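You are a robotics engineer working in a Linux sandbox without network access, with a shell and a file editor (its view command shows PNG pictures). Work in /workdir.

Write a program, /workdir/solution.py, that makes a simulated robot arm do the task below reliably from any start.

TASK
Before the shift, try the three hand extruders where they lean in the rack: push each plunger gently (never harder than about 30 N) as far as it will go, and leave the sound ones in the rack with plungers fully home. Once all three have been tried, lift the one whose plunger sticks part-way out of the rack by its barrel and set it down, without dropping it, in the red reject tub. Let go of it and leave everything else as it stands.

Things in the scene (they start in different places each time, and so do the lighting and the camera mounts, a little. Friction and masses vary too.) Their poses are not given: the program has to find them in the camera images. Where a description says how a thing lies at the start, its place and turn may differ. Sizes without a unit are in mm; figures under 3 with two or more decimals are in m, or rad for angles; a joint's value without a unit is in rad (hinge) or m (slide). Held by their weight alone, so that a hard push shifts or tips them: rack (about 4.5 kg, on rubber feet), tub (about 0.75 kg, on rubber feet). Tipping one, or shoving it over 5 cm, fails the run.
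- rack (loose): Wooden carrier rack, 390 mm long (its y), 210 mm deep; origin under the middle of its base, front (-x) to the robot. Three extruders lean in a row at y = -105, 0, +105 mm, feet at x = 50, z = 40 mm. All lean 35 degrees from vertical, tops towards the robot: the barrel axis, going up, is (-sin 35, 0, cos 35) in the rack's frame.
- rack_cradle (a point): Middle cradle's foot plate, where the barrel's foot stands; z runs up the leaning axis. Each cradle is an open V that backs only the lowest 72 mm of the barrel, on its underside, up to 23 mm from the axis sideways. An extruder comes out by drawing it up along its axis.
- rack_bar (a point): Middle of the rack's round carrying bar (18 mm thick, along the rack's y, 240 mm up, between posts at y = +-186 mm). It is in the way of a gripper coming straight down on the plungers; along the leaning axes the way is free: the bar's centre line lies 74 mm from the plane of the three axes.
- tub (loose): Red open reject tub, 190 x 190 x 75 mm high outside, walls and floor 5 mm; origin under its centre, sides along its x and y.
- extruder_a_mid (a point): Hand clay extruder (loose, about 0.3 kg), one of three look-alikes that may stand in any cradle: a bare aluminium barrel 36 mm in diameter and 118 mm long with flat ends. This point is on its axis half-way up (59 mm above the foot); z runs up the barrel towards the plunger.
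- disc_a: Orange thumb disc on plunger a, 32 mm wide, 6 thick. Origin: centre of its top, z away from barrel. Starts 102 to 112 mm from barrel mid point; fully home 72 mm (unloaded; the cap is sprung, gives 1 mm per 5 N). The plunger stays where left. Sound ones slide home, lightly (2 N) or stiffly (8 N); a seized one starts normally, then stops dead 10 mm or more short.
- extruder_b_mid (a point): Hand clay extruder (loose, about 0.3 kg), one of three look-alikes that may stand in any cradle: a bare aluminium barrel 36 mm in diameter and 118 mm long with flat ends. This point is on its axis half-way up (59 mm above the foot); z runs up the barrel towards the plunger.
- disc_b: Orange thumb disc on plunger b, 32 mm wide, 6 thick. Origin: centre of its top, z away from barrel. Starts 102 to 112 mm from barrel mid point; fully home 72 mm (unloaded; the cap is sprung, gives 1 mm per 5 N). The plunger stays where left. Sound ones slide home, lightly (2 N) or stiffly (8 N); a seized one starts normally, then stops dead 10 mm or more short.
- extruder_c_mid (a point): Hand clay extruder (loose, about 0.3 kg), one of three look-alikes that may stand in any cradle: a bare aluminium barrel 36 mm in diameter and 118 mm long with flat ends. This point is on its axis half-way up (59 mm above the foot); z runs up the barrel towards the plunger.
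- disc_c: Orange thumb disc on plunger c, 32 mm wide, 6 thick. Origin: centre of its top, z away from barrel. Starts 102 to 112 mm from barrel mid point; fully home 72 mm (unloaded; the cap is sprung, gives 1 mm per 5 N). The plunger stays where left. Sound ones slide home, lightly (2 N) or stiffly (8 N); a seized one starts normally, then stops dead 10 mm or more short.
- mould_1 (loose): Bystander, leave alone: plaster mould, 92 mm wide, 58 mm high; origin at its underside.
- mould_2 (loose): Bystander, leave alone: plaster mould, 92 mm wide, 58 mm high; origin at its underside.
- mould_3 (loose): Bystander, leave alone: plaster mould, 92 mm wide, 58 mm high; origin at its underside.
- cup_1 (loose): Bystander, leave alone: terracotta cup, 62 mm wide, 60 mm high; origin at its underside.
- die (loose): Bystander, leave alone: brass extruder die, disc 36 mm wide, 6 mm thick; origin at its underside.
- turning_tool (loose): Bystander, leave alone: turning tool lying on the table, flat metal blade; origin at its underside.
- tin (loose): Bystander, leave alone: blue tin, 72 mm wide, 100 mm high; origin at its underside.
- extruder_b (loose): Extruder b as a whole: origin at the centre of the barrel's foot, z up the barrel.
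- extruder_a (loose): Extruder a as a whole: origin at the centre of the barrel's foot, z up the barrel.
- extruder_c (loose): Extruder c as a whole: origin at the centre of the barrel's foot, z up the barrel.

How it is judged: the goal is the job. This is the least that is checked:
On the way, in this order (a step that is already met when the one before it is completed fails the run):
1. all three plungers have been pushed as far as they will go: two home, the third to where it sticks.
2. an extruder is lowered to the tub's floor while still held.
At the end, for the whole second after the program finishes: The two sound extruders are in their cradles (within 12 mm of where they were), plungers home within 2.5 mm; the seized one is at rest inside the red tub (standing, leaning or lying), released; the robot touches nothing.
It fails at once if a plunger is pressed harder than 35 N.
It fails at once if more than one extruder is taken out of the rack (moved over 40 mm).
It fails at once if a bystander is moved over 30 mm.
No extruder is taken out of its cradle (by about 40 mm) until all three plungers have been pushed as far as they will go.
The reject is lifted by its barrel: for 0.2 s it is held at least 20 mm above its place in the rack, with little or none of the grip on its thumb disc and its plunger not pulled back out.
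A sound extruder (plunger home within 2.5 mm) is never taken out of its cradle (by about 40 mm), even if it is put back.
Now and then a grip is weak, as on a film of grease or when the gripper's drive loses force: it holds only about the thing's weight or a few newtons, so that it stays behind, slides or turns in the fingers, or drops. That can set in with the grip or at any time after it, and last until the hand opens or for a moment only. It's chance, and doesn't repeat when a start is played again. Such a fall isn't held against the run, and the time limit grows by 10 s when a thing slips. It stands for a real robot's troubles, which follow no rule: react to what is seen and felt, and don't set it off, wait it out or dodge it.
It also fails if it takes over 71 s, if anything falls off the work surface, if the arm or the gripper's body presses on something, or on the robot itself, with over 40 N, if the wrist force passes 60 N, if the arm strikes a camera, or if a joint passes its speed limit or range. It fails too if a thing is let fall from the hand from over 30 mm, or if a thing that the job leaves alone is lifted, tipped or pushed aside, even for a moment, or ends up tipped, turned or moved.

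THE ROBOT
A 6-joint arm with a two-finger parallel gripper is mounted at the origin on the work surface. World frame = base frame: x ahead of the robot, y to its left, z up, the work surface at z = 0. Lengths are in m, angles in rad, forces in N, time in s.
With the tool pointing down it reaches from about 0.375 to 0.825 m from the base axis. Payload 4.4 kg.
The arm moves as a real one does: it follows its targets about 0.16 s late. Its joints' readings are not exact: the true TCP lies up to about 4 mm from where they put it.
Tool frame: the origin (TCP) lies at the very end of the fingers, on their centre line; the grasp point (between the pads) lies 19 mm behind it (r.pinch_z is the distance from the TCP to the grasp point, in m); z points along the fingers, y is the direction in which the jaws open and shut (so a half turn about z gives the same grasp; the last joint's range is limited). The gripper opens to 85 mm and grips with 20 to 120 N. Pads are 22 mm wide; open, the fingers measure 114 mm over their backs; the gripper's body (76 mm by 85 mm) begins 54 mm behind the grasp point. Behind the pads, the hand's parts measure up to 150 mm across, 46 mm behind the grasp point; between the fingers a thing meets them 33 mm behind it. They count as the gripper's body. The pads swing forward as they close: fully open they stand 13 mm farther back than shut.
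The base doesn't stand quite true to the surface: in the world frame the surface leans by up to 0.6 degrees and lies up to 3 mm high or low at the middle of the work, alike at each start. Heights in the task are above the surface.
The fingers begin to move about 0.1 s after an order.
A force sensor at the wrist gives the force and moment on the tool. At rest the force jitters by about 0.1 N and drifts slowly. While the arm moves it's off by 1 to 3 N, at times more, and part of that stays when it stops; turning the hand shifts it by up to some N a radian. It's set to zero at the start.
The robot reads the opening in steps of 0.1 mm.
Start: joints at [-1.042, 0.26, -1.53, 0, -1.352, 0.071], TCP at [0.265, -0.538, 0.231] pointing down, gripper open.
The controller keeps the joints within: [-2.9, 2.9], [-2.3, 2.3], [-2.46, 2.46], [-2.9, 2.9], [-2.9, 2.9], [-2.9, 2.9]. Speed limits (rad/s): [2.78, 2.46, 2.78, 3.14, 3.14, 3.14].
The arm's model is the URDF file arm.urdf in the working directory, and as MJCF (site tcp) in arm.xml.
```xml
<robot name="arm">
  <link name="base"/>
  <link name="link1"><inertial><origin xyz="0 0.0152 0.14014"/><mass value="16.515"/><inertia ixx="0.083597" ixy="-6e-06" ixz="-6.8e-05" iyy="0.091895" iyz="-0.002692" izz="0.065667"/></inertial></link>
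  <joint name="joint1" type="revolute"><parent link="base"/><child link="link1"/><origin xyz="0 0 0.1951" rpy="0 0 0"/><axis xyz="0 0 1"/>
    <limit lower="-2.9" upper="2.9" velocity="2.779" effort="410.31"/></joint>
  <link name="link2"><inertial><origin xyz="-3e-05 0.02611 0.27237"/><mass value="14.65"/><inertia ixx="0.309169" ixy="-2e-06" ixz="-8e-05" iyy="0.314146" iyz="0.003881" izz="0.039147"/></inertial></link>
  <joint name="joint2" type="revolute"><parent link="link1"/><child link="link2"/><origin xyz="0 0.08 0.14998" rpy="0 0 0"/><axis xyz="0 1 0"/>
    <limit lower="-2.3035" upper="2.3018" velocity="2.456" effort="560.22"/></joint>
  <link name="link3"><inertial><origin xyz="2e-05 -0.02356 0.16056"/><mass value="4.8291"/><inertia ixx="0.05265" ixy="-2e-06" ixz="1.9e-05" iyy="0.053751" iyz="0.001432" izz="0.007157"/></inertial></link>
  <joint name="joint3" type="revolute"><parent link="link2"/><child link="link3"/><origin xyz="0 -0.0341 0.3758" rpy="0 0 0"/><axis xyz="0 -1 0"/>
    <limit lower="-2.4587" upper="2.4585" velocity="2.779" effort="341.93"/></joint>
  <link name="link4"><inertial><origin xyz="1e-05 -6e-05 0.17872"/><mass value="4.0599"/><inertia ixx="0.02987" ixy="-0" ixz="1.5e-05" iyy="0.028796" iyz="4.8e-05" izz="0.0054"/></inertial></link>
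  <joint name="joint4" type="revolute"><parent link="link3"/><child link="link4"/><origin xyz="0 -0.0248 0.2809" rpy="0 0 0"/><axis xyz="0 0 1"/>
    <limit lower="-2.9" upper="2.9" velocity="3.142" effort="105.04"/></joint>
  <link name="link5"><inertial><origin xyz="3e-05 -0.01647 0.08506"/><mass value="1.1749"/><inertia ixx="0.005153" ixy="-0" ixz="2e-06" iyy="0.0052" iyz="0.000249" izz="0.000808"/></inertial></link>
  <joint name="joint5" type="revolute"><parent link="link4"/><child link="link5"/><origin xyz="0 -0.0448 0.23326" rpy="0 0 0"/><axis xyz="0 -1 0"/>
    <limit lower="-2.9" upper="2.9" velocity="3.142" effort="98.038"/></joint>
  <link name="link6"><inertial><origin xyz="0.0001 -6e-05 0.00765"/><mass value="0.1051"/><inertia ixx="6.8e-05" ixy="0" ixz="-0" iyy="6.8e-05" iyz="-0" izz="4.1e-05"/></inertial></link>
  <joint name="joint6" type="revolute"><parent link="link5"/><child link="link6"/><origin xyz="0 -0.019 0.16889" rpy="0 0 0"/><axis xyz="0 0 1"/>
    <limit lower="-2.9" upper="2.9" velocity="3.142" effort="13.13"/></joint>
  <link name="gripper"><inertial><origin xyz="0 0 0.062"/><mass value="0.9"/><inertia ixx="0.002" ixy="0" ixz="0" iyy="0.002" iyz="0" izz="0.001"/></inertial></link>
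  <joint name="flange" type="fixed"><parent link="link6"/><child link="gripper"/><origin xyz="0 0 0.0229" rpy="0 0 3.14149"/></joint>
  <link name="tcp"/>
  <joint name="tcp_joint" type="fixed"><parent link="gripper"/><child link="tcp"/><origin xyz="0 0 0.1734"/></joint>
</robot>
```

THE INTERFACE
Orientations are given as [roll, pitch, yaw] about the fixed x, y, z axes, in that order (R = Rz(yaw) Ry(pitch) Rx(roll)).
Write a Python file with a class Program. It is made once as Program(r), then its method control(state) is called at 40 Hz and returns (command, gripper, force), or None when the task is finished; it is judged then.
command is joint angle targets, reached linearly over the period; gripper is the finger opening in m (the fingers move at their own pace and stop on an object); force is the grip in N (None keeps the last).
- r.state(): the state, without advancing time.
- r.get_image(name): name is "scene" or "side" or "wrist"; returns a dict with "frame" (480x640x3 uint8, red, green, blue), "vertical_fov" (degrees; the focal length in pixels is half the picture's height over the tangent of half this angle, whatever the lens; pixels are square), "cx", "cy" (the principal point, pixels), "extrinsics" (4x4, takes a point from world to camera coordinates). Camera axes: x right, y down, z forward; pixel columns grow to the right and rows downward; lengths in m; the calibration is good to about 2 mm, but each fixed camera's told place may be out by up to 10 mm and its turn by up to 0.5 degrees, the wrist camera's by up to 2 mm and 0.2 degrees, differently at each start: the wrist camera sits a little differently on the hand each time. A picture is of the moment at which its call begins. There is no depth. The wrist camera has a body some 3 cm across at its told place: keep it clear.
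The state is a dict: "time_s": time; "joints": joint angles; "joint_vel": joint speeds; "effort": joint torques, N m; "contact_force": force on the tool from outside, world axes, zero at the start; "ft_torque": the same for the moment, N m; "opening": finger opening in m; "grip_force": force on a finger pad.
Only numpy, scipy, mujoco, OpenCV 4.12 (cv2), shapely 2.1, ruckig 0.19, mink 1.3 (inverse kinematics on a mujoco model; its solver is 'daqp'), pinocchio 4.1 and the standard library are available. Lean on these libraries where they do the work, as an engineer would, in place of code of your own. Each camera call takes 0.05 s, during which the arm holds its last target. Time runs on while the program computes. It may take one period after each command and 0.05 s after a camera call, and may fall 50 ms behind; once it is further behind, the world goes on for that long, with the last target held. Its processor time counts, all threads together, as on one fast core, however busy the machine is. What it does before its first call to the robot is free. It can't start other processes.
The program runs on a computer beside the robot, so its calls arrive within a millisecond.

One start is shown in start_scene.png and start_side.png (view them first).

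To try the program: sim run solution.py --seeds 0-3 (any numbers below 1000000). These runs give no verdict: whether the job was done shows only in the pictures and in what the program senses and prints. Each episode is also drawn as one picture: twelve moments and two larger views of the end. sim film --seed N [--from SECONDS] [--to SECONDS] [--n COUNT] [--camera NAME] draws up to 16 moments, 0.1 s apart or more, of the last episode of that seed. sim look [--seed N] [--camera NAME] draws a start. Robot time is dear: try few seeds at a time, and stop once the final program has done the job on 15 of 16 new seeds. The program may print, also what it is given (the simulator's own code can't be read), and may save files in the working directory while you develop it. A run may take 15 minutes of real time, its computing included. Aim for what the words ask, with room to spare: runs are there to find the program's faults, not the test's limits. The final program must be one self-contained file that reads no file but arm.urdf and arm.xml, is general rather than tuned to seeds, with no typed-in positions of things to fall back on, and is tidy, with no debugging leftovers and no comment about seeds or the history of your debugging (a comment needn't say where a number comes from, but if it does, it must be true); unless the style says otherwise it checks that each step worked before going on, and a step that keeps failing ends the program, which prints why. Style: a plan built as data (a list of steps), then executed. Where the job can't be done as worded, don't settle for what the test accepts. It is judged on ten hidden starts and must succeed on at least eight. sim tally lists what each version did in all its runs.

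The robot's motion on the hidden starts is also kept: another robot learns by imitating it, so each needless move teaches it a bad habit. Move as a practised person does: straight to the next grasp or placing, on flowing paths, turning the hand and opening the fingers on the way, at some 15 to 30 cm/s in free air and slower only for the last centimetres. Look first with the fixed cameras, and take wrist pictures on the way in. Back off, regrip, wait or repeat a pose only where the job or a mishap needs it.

View /workdir/start_scene.png

View /workdir/start_side.png

```bash
cd /workdir; ls -la; cat arm.xml; sim --help; nproc
```

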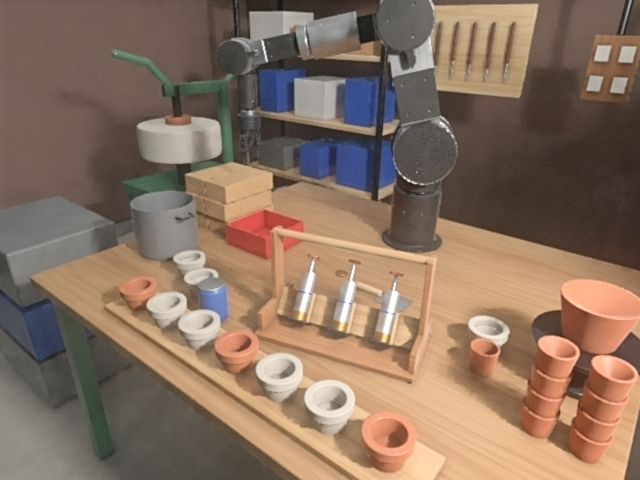

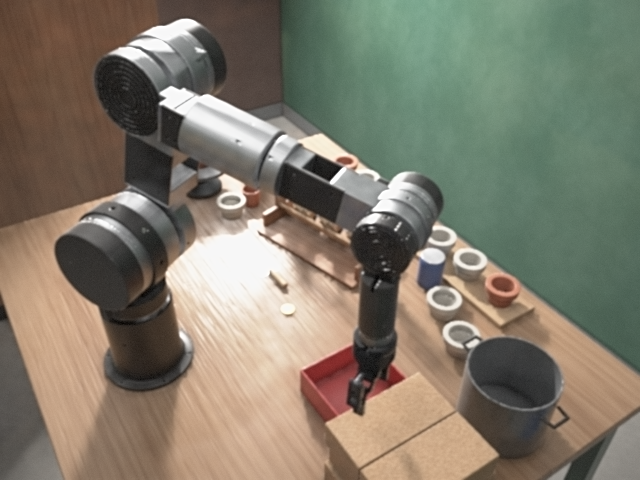

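```text
total 832
drwxr-xr-x  3 agent agent   4096 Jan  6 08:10 .
drwxr-xr-x 23 root  root    4096 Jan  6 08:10 ..
-rw-r--r--  1 agent agent   3039 Jan  1  1970 arm.urdf
-rw-r--r--  1 agent agent   2074 Jan  1  1970 arm.xml
drwxr-xr-x  2 agent agent   4096 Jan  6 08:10 pics
-rw-r--r--  1 agent agent 421882 Jan  1  1970 start_scene.png
-rw-r--r--  1 agent agent 408885 Jan  1  1970 start_side.png
<mujoco model="arm">
  <compiler angle="radian" eulerseq="XYZ"/>
  <worldbody>
    <body name="link1" pos="0 0 0.1951" euler="0 0 0">
      <joint name="joint1" axis="0 0 1" range="-2.9 2.9" armature="19.8"/>
      <inertial pos="0 0.0152 0.14014" mass="16.515" fullinertia="0.083597 0.091895 0.065667 -6e-06 -6.8e-05 -0.002692"/>
      <body name="link2" pos="0 0.08 0.14998" euler="0 0 0">
        <joint name="joint2" axis="0 1 0" range="-2.3035 2.3018" armature="60.9"/>
        <inertial pos="-3e-05 0.02611 0.27237" mass="14.65" fullinertia="0.309169 0.314146 0.039147 -2e-06 -8e-05 0.003881"/>
        <body name="link3" pos="0 -0.0341 0.3758" euler="0 0 0">
          <joint name="joint3" axis="0 -1 0" range="-2.4587 2.4585" armature="18.8"/>
          <inertial pos="2e-05 -0.02356 0.16056" mass="4.8291" fullinertia="0.05265 0.053751 0.007157 -2e-06 1.9e-05 0.001432"/>
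          <body name="link4" pos="0 -0.0248 0.2809" euler="0 0 0">
            <joint name="joint4" axis="0 0 1" range="-2.9 2.9" armature="0.999"/>
            <inertial pos="1e-05 -6e-05 0.17872" mass="4.0599" fullinertia="0.02987 0.028796 0.0054 -0 1.5e-05 4.8e-05"/>
            <body name="link5" pos="0 -0.0448 0.23326" euler="0 0 0">
              <joint name="joint5" axis="0 -1 0" range="-2.9 2.9" armature="0.68"/>
              <inertial pos="3e-05 -0.01647 0.08506" mass="1.1749" fullinertia="0.005153 0.0052 0.000808 -0 2e-06 0.000249"/>
              <body name="link6" pos="0 -0.019 0.16889" euler="0 0 0">
                <joint name="joint6" axis="0 0 1" range="-2.9 2.9" armature="0.0923"/>
                <inertial pos="0.0001 -6e-05 0.00765" mass="0.1051" fullinertia="6.8e-05 6.8e-05 4.1e-05 0 -0 -0"/>
                <body name="gripper" pos="0 0 0.0229" euler="0 0 3.14149">
                  <inertial pos="0 0 0.062" mass="0.9" diaginertia="0.002 0.002 0.001"/>
                  <site name="tcp" pos="0 0 0.1734"/>
                </body>
              </body>
            </body>
          </body>
        </body>
      </body>
    </body>
  </worldbody>
</mujoco>usage: sim [-h] {run,look,film,tally} ...

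positional arguments:
  {run,look,film,tally}

options:
  -h, --help            show this help message and exit
4
```

```bash
cd /workdir; sim run --help; sim look --help; sim film --help; for s in 1 2 3; do sim look --seed $s; done; sim look --seed 1 --camera wrist; ls pics; which python python3; python3 -c "import cv2,mujoco,ruckig,mink,pinocchio,scipy;print('ok')"
```

```text
usage: sim run [-h] [--seeds SEEDS] [--film] program

positional arguments:
  program

options:
  -h, --help     show this help message and exit
  --seeds SEEDS
  --film
usage: sim look [-h] [--seed SEED] [--camera CAMERA]

options:
  -h, --help       show this help message and exit
  --seed SEED
  --camera CAMERA
usage: sim film [-h] [--seed SEED] [--from START] [--to STOP] [--n N]
                [--camera CAMERA]

options:
  -h, --help       show this help message and exit
  --seed SEED
  --from START
  --to STOP
  --n N
  --camera CAMERA
picture: /workdir/pics/look_1.png
picture: /workdir/pics/look_2.png
picture: /workdir/pics/look_3.png
picture: /workdir/pics/look_4.png
look_1.png
look_2.png
look_3.png
look_4.png
/bin/python
/bin/python3
ok
```

View /workdir/pics/look_1.png

View /workdir/pics/look_2.png

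View /workdir/pics/look_3.png

View /workdir/pics/look_4.png

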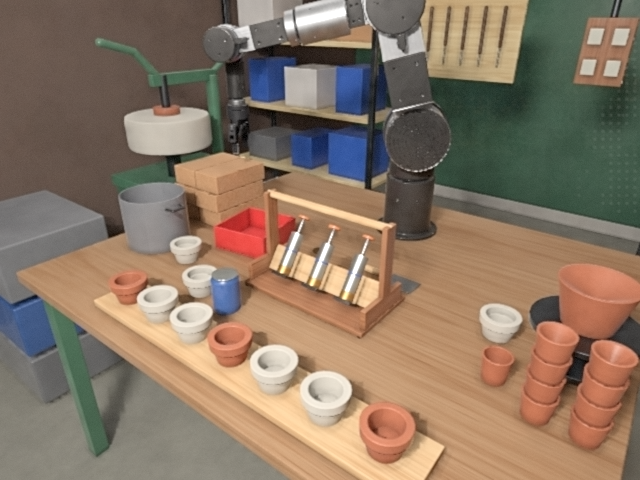

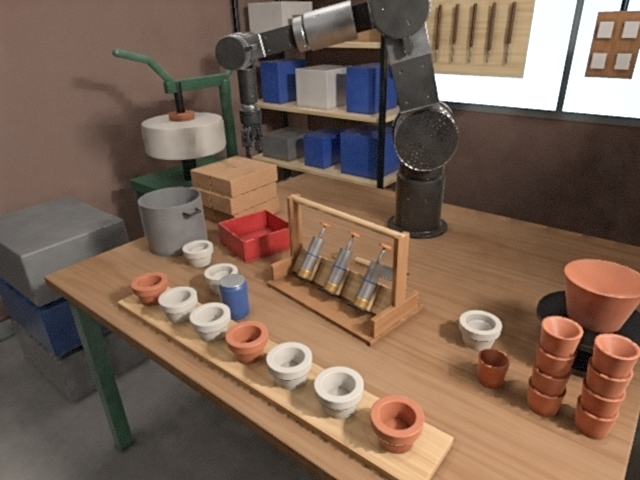

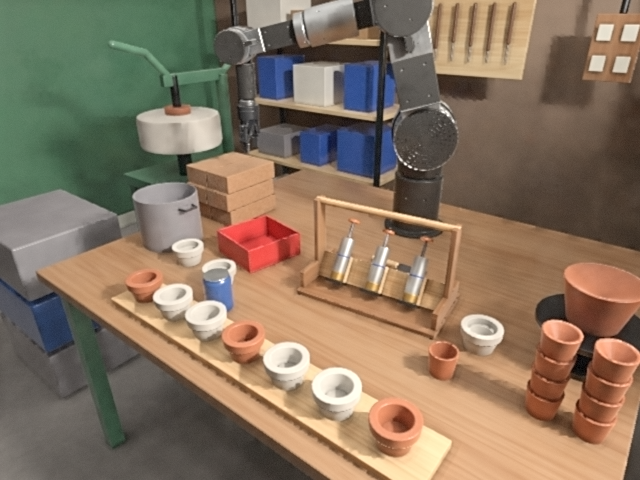

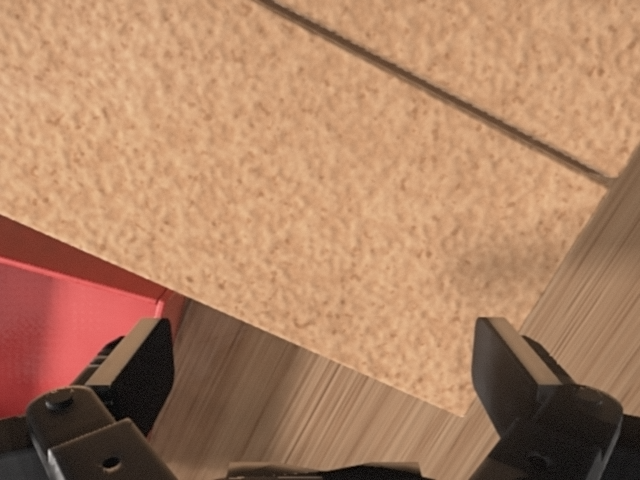

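```bash
cd /workdir; mkdir -p dev data; cat > dev/grab.py <<'E'
import numpy as np, pickle, time, os
class Program:
    def __init__(s, r):
        s.r=r
        d={n:r.get_image(n) for n in ("scene","side","wrist")}
        d['state']=r.state()
        k=len([f for f in os.listdir('/workdir/data') if f.startswith('g_')])
        pickle.dump(d,open('/workdir/data/g_%d_%d.pkl'%(k,os.getpid()),'wb'))
        np.set_printoptions(precision=4,suppress=True)
        print(k,r.pinch_z, [a for a in dir(r) if not a.startswith('_')])
        if k<2:
          for n in ("scene","side","wrist"): print(n,{a:b for a,b in d[n].items() if a!='frame'})
          print(d['state'])
    def control(s,st): return None
E
time sim run dev/grab.py --seeds 0-1; ls data
```

```text
seed 0: ran (1.45 s)
  peaks (forces smoothed over 0.04 s; joint_speed as a share of its limit): {'wrist_N': 0.04, 'joint_speed': 0.0}
  printed:
    1 0.0187 ['IKError', 'get_image', 'pinch_z', 'state']
    scene {'vertical_fov': 55.410462558467785, 'cx': 321.93229362144143, 'cy': 241.22863948410438, 'extrinsics': array([[-0.6231,  0.7821,  0.0114,  0.3108],
           [ 0.3526,  0.2939, -0.8884, -0.0471],
           [-0.6982, -0.5496, -0.4589,  1.6502],
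           [ 0.    ,  0.    ,  0.    ,  1.    ]])}
    side {'vertical_fov': 42.70261387243445, 'cx': 327.77941988587884, 'cy': 237.67346241929803, 'extrinsics': array([[ 0.8262, -0.5633,  0.005 , -0.438 ],
           [-0.3342, -0.4974, -0.8005,  0.2941],
           [ 0.4534,  0.6598, -0.5993,  1.4897],
           [ 0.    ,  0.    ,  0.    ,  1.    ]])}
    wrist {'vertical_fov': 51.351222927188516, 'cx': 321.7188686292814, 'cy': 238.34962812588444, 'extrinsics': array([[-0.8971, -0.4418,  0.0009,  0.0022],
           [-0.426 ,  0.8655,  0.2637,  0.5443],
           [-0.1173,  0.2361, -0.9646,  0.5353],
           [ 0.    ,  0.    ,  0.    ,  1.    ]])}
    {'time_s': 0.15, 'joints': array([-1.0418,  0.2605, -1.5304,  0.0001, -1.3517,  0.0713]), 'joint_vel': array([-0.0002,  0.0001,  0.0004,  0.0003, -0.0003,  0.0002]), 'effort': array([ -0.1771, -74.8821,  48.3134,  -1.3328,   0.0198,  -0.0295]), 'contact_force': array([-0.0183,  0.0836, -0.0884]), 'ft_torque': array([ 0.002 , -0.0088,  0.0037]), 'grip_force': 0.0, 'opening': 0.085374}
seed 1: ran (1.45 s)
  peaks (forces smoothed over 0.04 s; joint_speed as a share of its limit): {'wrist_N': 0.04, 'joint_speed': 0.0}
  printed:
    0 0.0187 ['IKError', 'get_image', 'pinch_z', 'state']
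    scene {'vertical_fov': 55.410462558467785, 'cx': 321.93229362144143, 'cy': 241.22863948410438, 'extrinsics': array([[-0.6069,  0.7948,  0.0084,  0.3014],
           [ 0.3495,  0.2763, -0.8953, -0.06  ],
           [-0.7139, -0.5404, -0.4455,  1.6295],
           [ 0.    ,  0.    ,  0.    ,  1.    ]])}
    side {'vertical_fov': 42.70261387243445, 'cx': 327.77941988587884, 'cy': 237.67346241929803, 'extrinsics': array([[ 0.8122, -0.583 , -0.0211, -0.4242],
           [-0.3679, -0.4837, -0.7941,  0.3129],
           [ 0.4528,  0.6528, -0.6074,  1.4913],
           [ 0.    ,  0.    ,  0.    ,  1.    ]])}
    wrist {'vertical_fov': 51.351222927188516, 'cx': 321.7188686292814, 'cy': 238.34962812588444, 'extrinsics': array([[-0.8971, -0.4418,  0.0009,  0.0022],
           [-0.426 ,  0.8655,  0.2637,  0.5443],
           [-0.1173,  0.2361, -0.9646,  0.5353],
           [ 0.    ,  0.    ,  0.    ,  1.    ]])}
    {'time_s': 0.15, 'joints': array([-1.0418,  0.2605, -1.5305,  0.0001, -1.3517,  0.0713]), 'joint_vel': array([-0.0004,  0.0009, -0.0003,  0.0001, -0.0003, -0.0007]), 'effort': array([ -0.2697, -74.9183,  48.3233,  -1.4045,   0.0215,  -0.0015]), 'contact_force': array([ 0.0888, -0.0185, -0.0103]), 'ft_torque': array([ 0.0094, -0.0024,  0.0092]), 'grip_force': 0.0, 'opening': 0.085374}
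2 run
g_0_1152.pkl
g_1_1153.pkl

real	0m3.789s
user	0m0.022s
sys	0m0.004s
```

```bash
cd /workdir; rm data/*; cat > dev/grab.py <<'E'
import numpy as np, pickle, time, os
class Program:
    def __init__(s, r):
        d={n:r.get_image(n) for n in ("scene","side","wrist")}
        d['state']=r.state()
        f='/workdir/data/tmp_%d.pkl'%os.getpid()
        pickle.dump(d,open(f,'wb')); print("FILE",f)
    def control(s,st): return None
E
cat > dev/ren.py <<'E'
import sys,re,os
seed=None
for l in sys.stdin:
    m=re.match(r'seed (\d+):',l)
    if m: seed=m.group(1)
    m=re.search(r'FILE (\S+)',l)
    if m: os.rename(m.group(1),'/workdir/data/%s_%s.pkl'%(sys.argv[1],seed))
    elif len(sys.argv)>2: print(l,end='')
E
sim run dev/grab.py --seeds 0-23 | python dev/ren.py g; ls data
cat > dev/v.py <<'E'
import pickle,cv2,numpy as np,mujoco
np.set_printoptions(precision=4,suppress=True)
D=[pickle.load(open('data/g_%d.pkl'%i,'rb')) for i in range(24)]
m=mujoco.MjModel.from_xml_path('arm.xml');d=mujoco.MjData(m)
for x in D[:4]:
    d.qpos[:]=x['state']['joints'];mujoco.mj_kinematics(m,d)
    T=np.eye(4);T[:3,:3]=d.site_xmat[0].reshape(3,3);T[:3,3]=d.site_xpos[0]
    print(np.linalg.inv(x['wrist']['extrinsics']@T))
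    for n in('scene','side'):print(np.linalg.inv(x[n]['extrinsics'])[:3,3])
print(T)
for k in range(2):
  ims=[x['scene']['frame'][150:400,180:500] for x in D[12*k:12*k+12]]
  cv2.imwrite('pics/m%d.png'%k,cv2.resize(np.vstack([np.hstack(ims[i*4:i*4+4]) for i in range(3)])[:,:,::-1],None,fx=1.5,fy=1.5,interpolation=cv2.INTER_CUBIC))
ims=[x['side']['frame'][150:470,180:500] for x in D[:12]]
cv2.imwrite('pics/m2.png',np.vstack([np.hstack(ims[i*4:i*4+4]) for i in range(3)])[:,:,::-1])
E
python dev/v.py
```

```text
g_0.pkl
g_1.pkl
g_10.pkl
g_11.pkl
g_12.pkl
g_13.pkl
g_14.pkl
g_15.pkl
g_16.pkl
g_17.pkl
g_18.pkl
g_19.pkl
g_2.pkl
g_20.pkl
g_21.pkl
g_22.pkl
g_23.pkl
g_3.pkl
g_4.pkl
g_5.pkl
g_6.pkl
g_7.pkl
g_8.pkl
g_9.pkl
[[-0.0002 -0.9649 -0.2626  0.0664]
 [ 1.     -0.0004  0.0009 -0.0024]
 [-0.0009 -0.2626  0.9649 -0.1422]
 [ 0.      0.      0.      1.    ]]
[1.3624 0.6777 0.7118]
[-0.2153 -1.0832  1.1304]
[[-0.0002 -0.9649 -0.2626  0.0664]
 [ 1.     -0.0004  0.0009 -0.0024]
 [-0.0009 -0.2626  0.9649 -0.1422]
 [ 0.      0.      0.      1.    ]]
[1.3671 0.6575 0.6696]
[-0.2156 -1.0694  1.1453]
[[-0.0002 -0.9649 -0.2626  0.0664]
 [ 1.     -0.0004  0.0009 -0.0024]
 [-0.0009 -0.2626  0.9649 -0.1422]
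 [ 0.      0.      0.      1.    ]]
[1.3805 0.6871 0.6937]
[-0.2183 -1.063   1.1678]
[[-0.0002 -0.9649 -0.2626  0.0664]
 [ 1.     -0.0004  0.0009 -0.0024]
 [-0.0009 -0.2626  0.9649 -0.1422]
 [ 0.      0.      0.      1.    ]]
[1.381  0.6725 0.6952]
[-0.2358 -1.0556  1.1329]
[[ 0.442  -0.897  -0.0005  0.265 ]
 [-0.897  -0.442   0.001  -0.5379]
 [-0.0011 -0.     -1.      0.2307]
 [ 0.      0.      0.      1.    ]]
```

View /workdir/pics/m0.png

View /workdir/pics/m1.png

View /workdir/pics/m2.png

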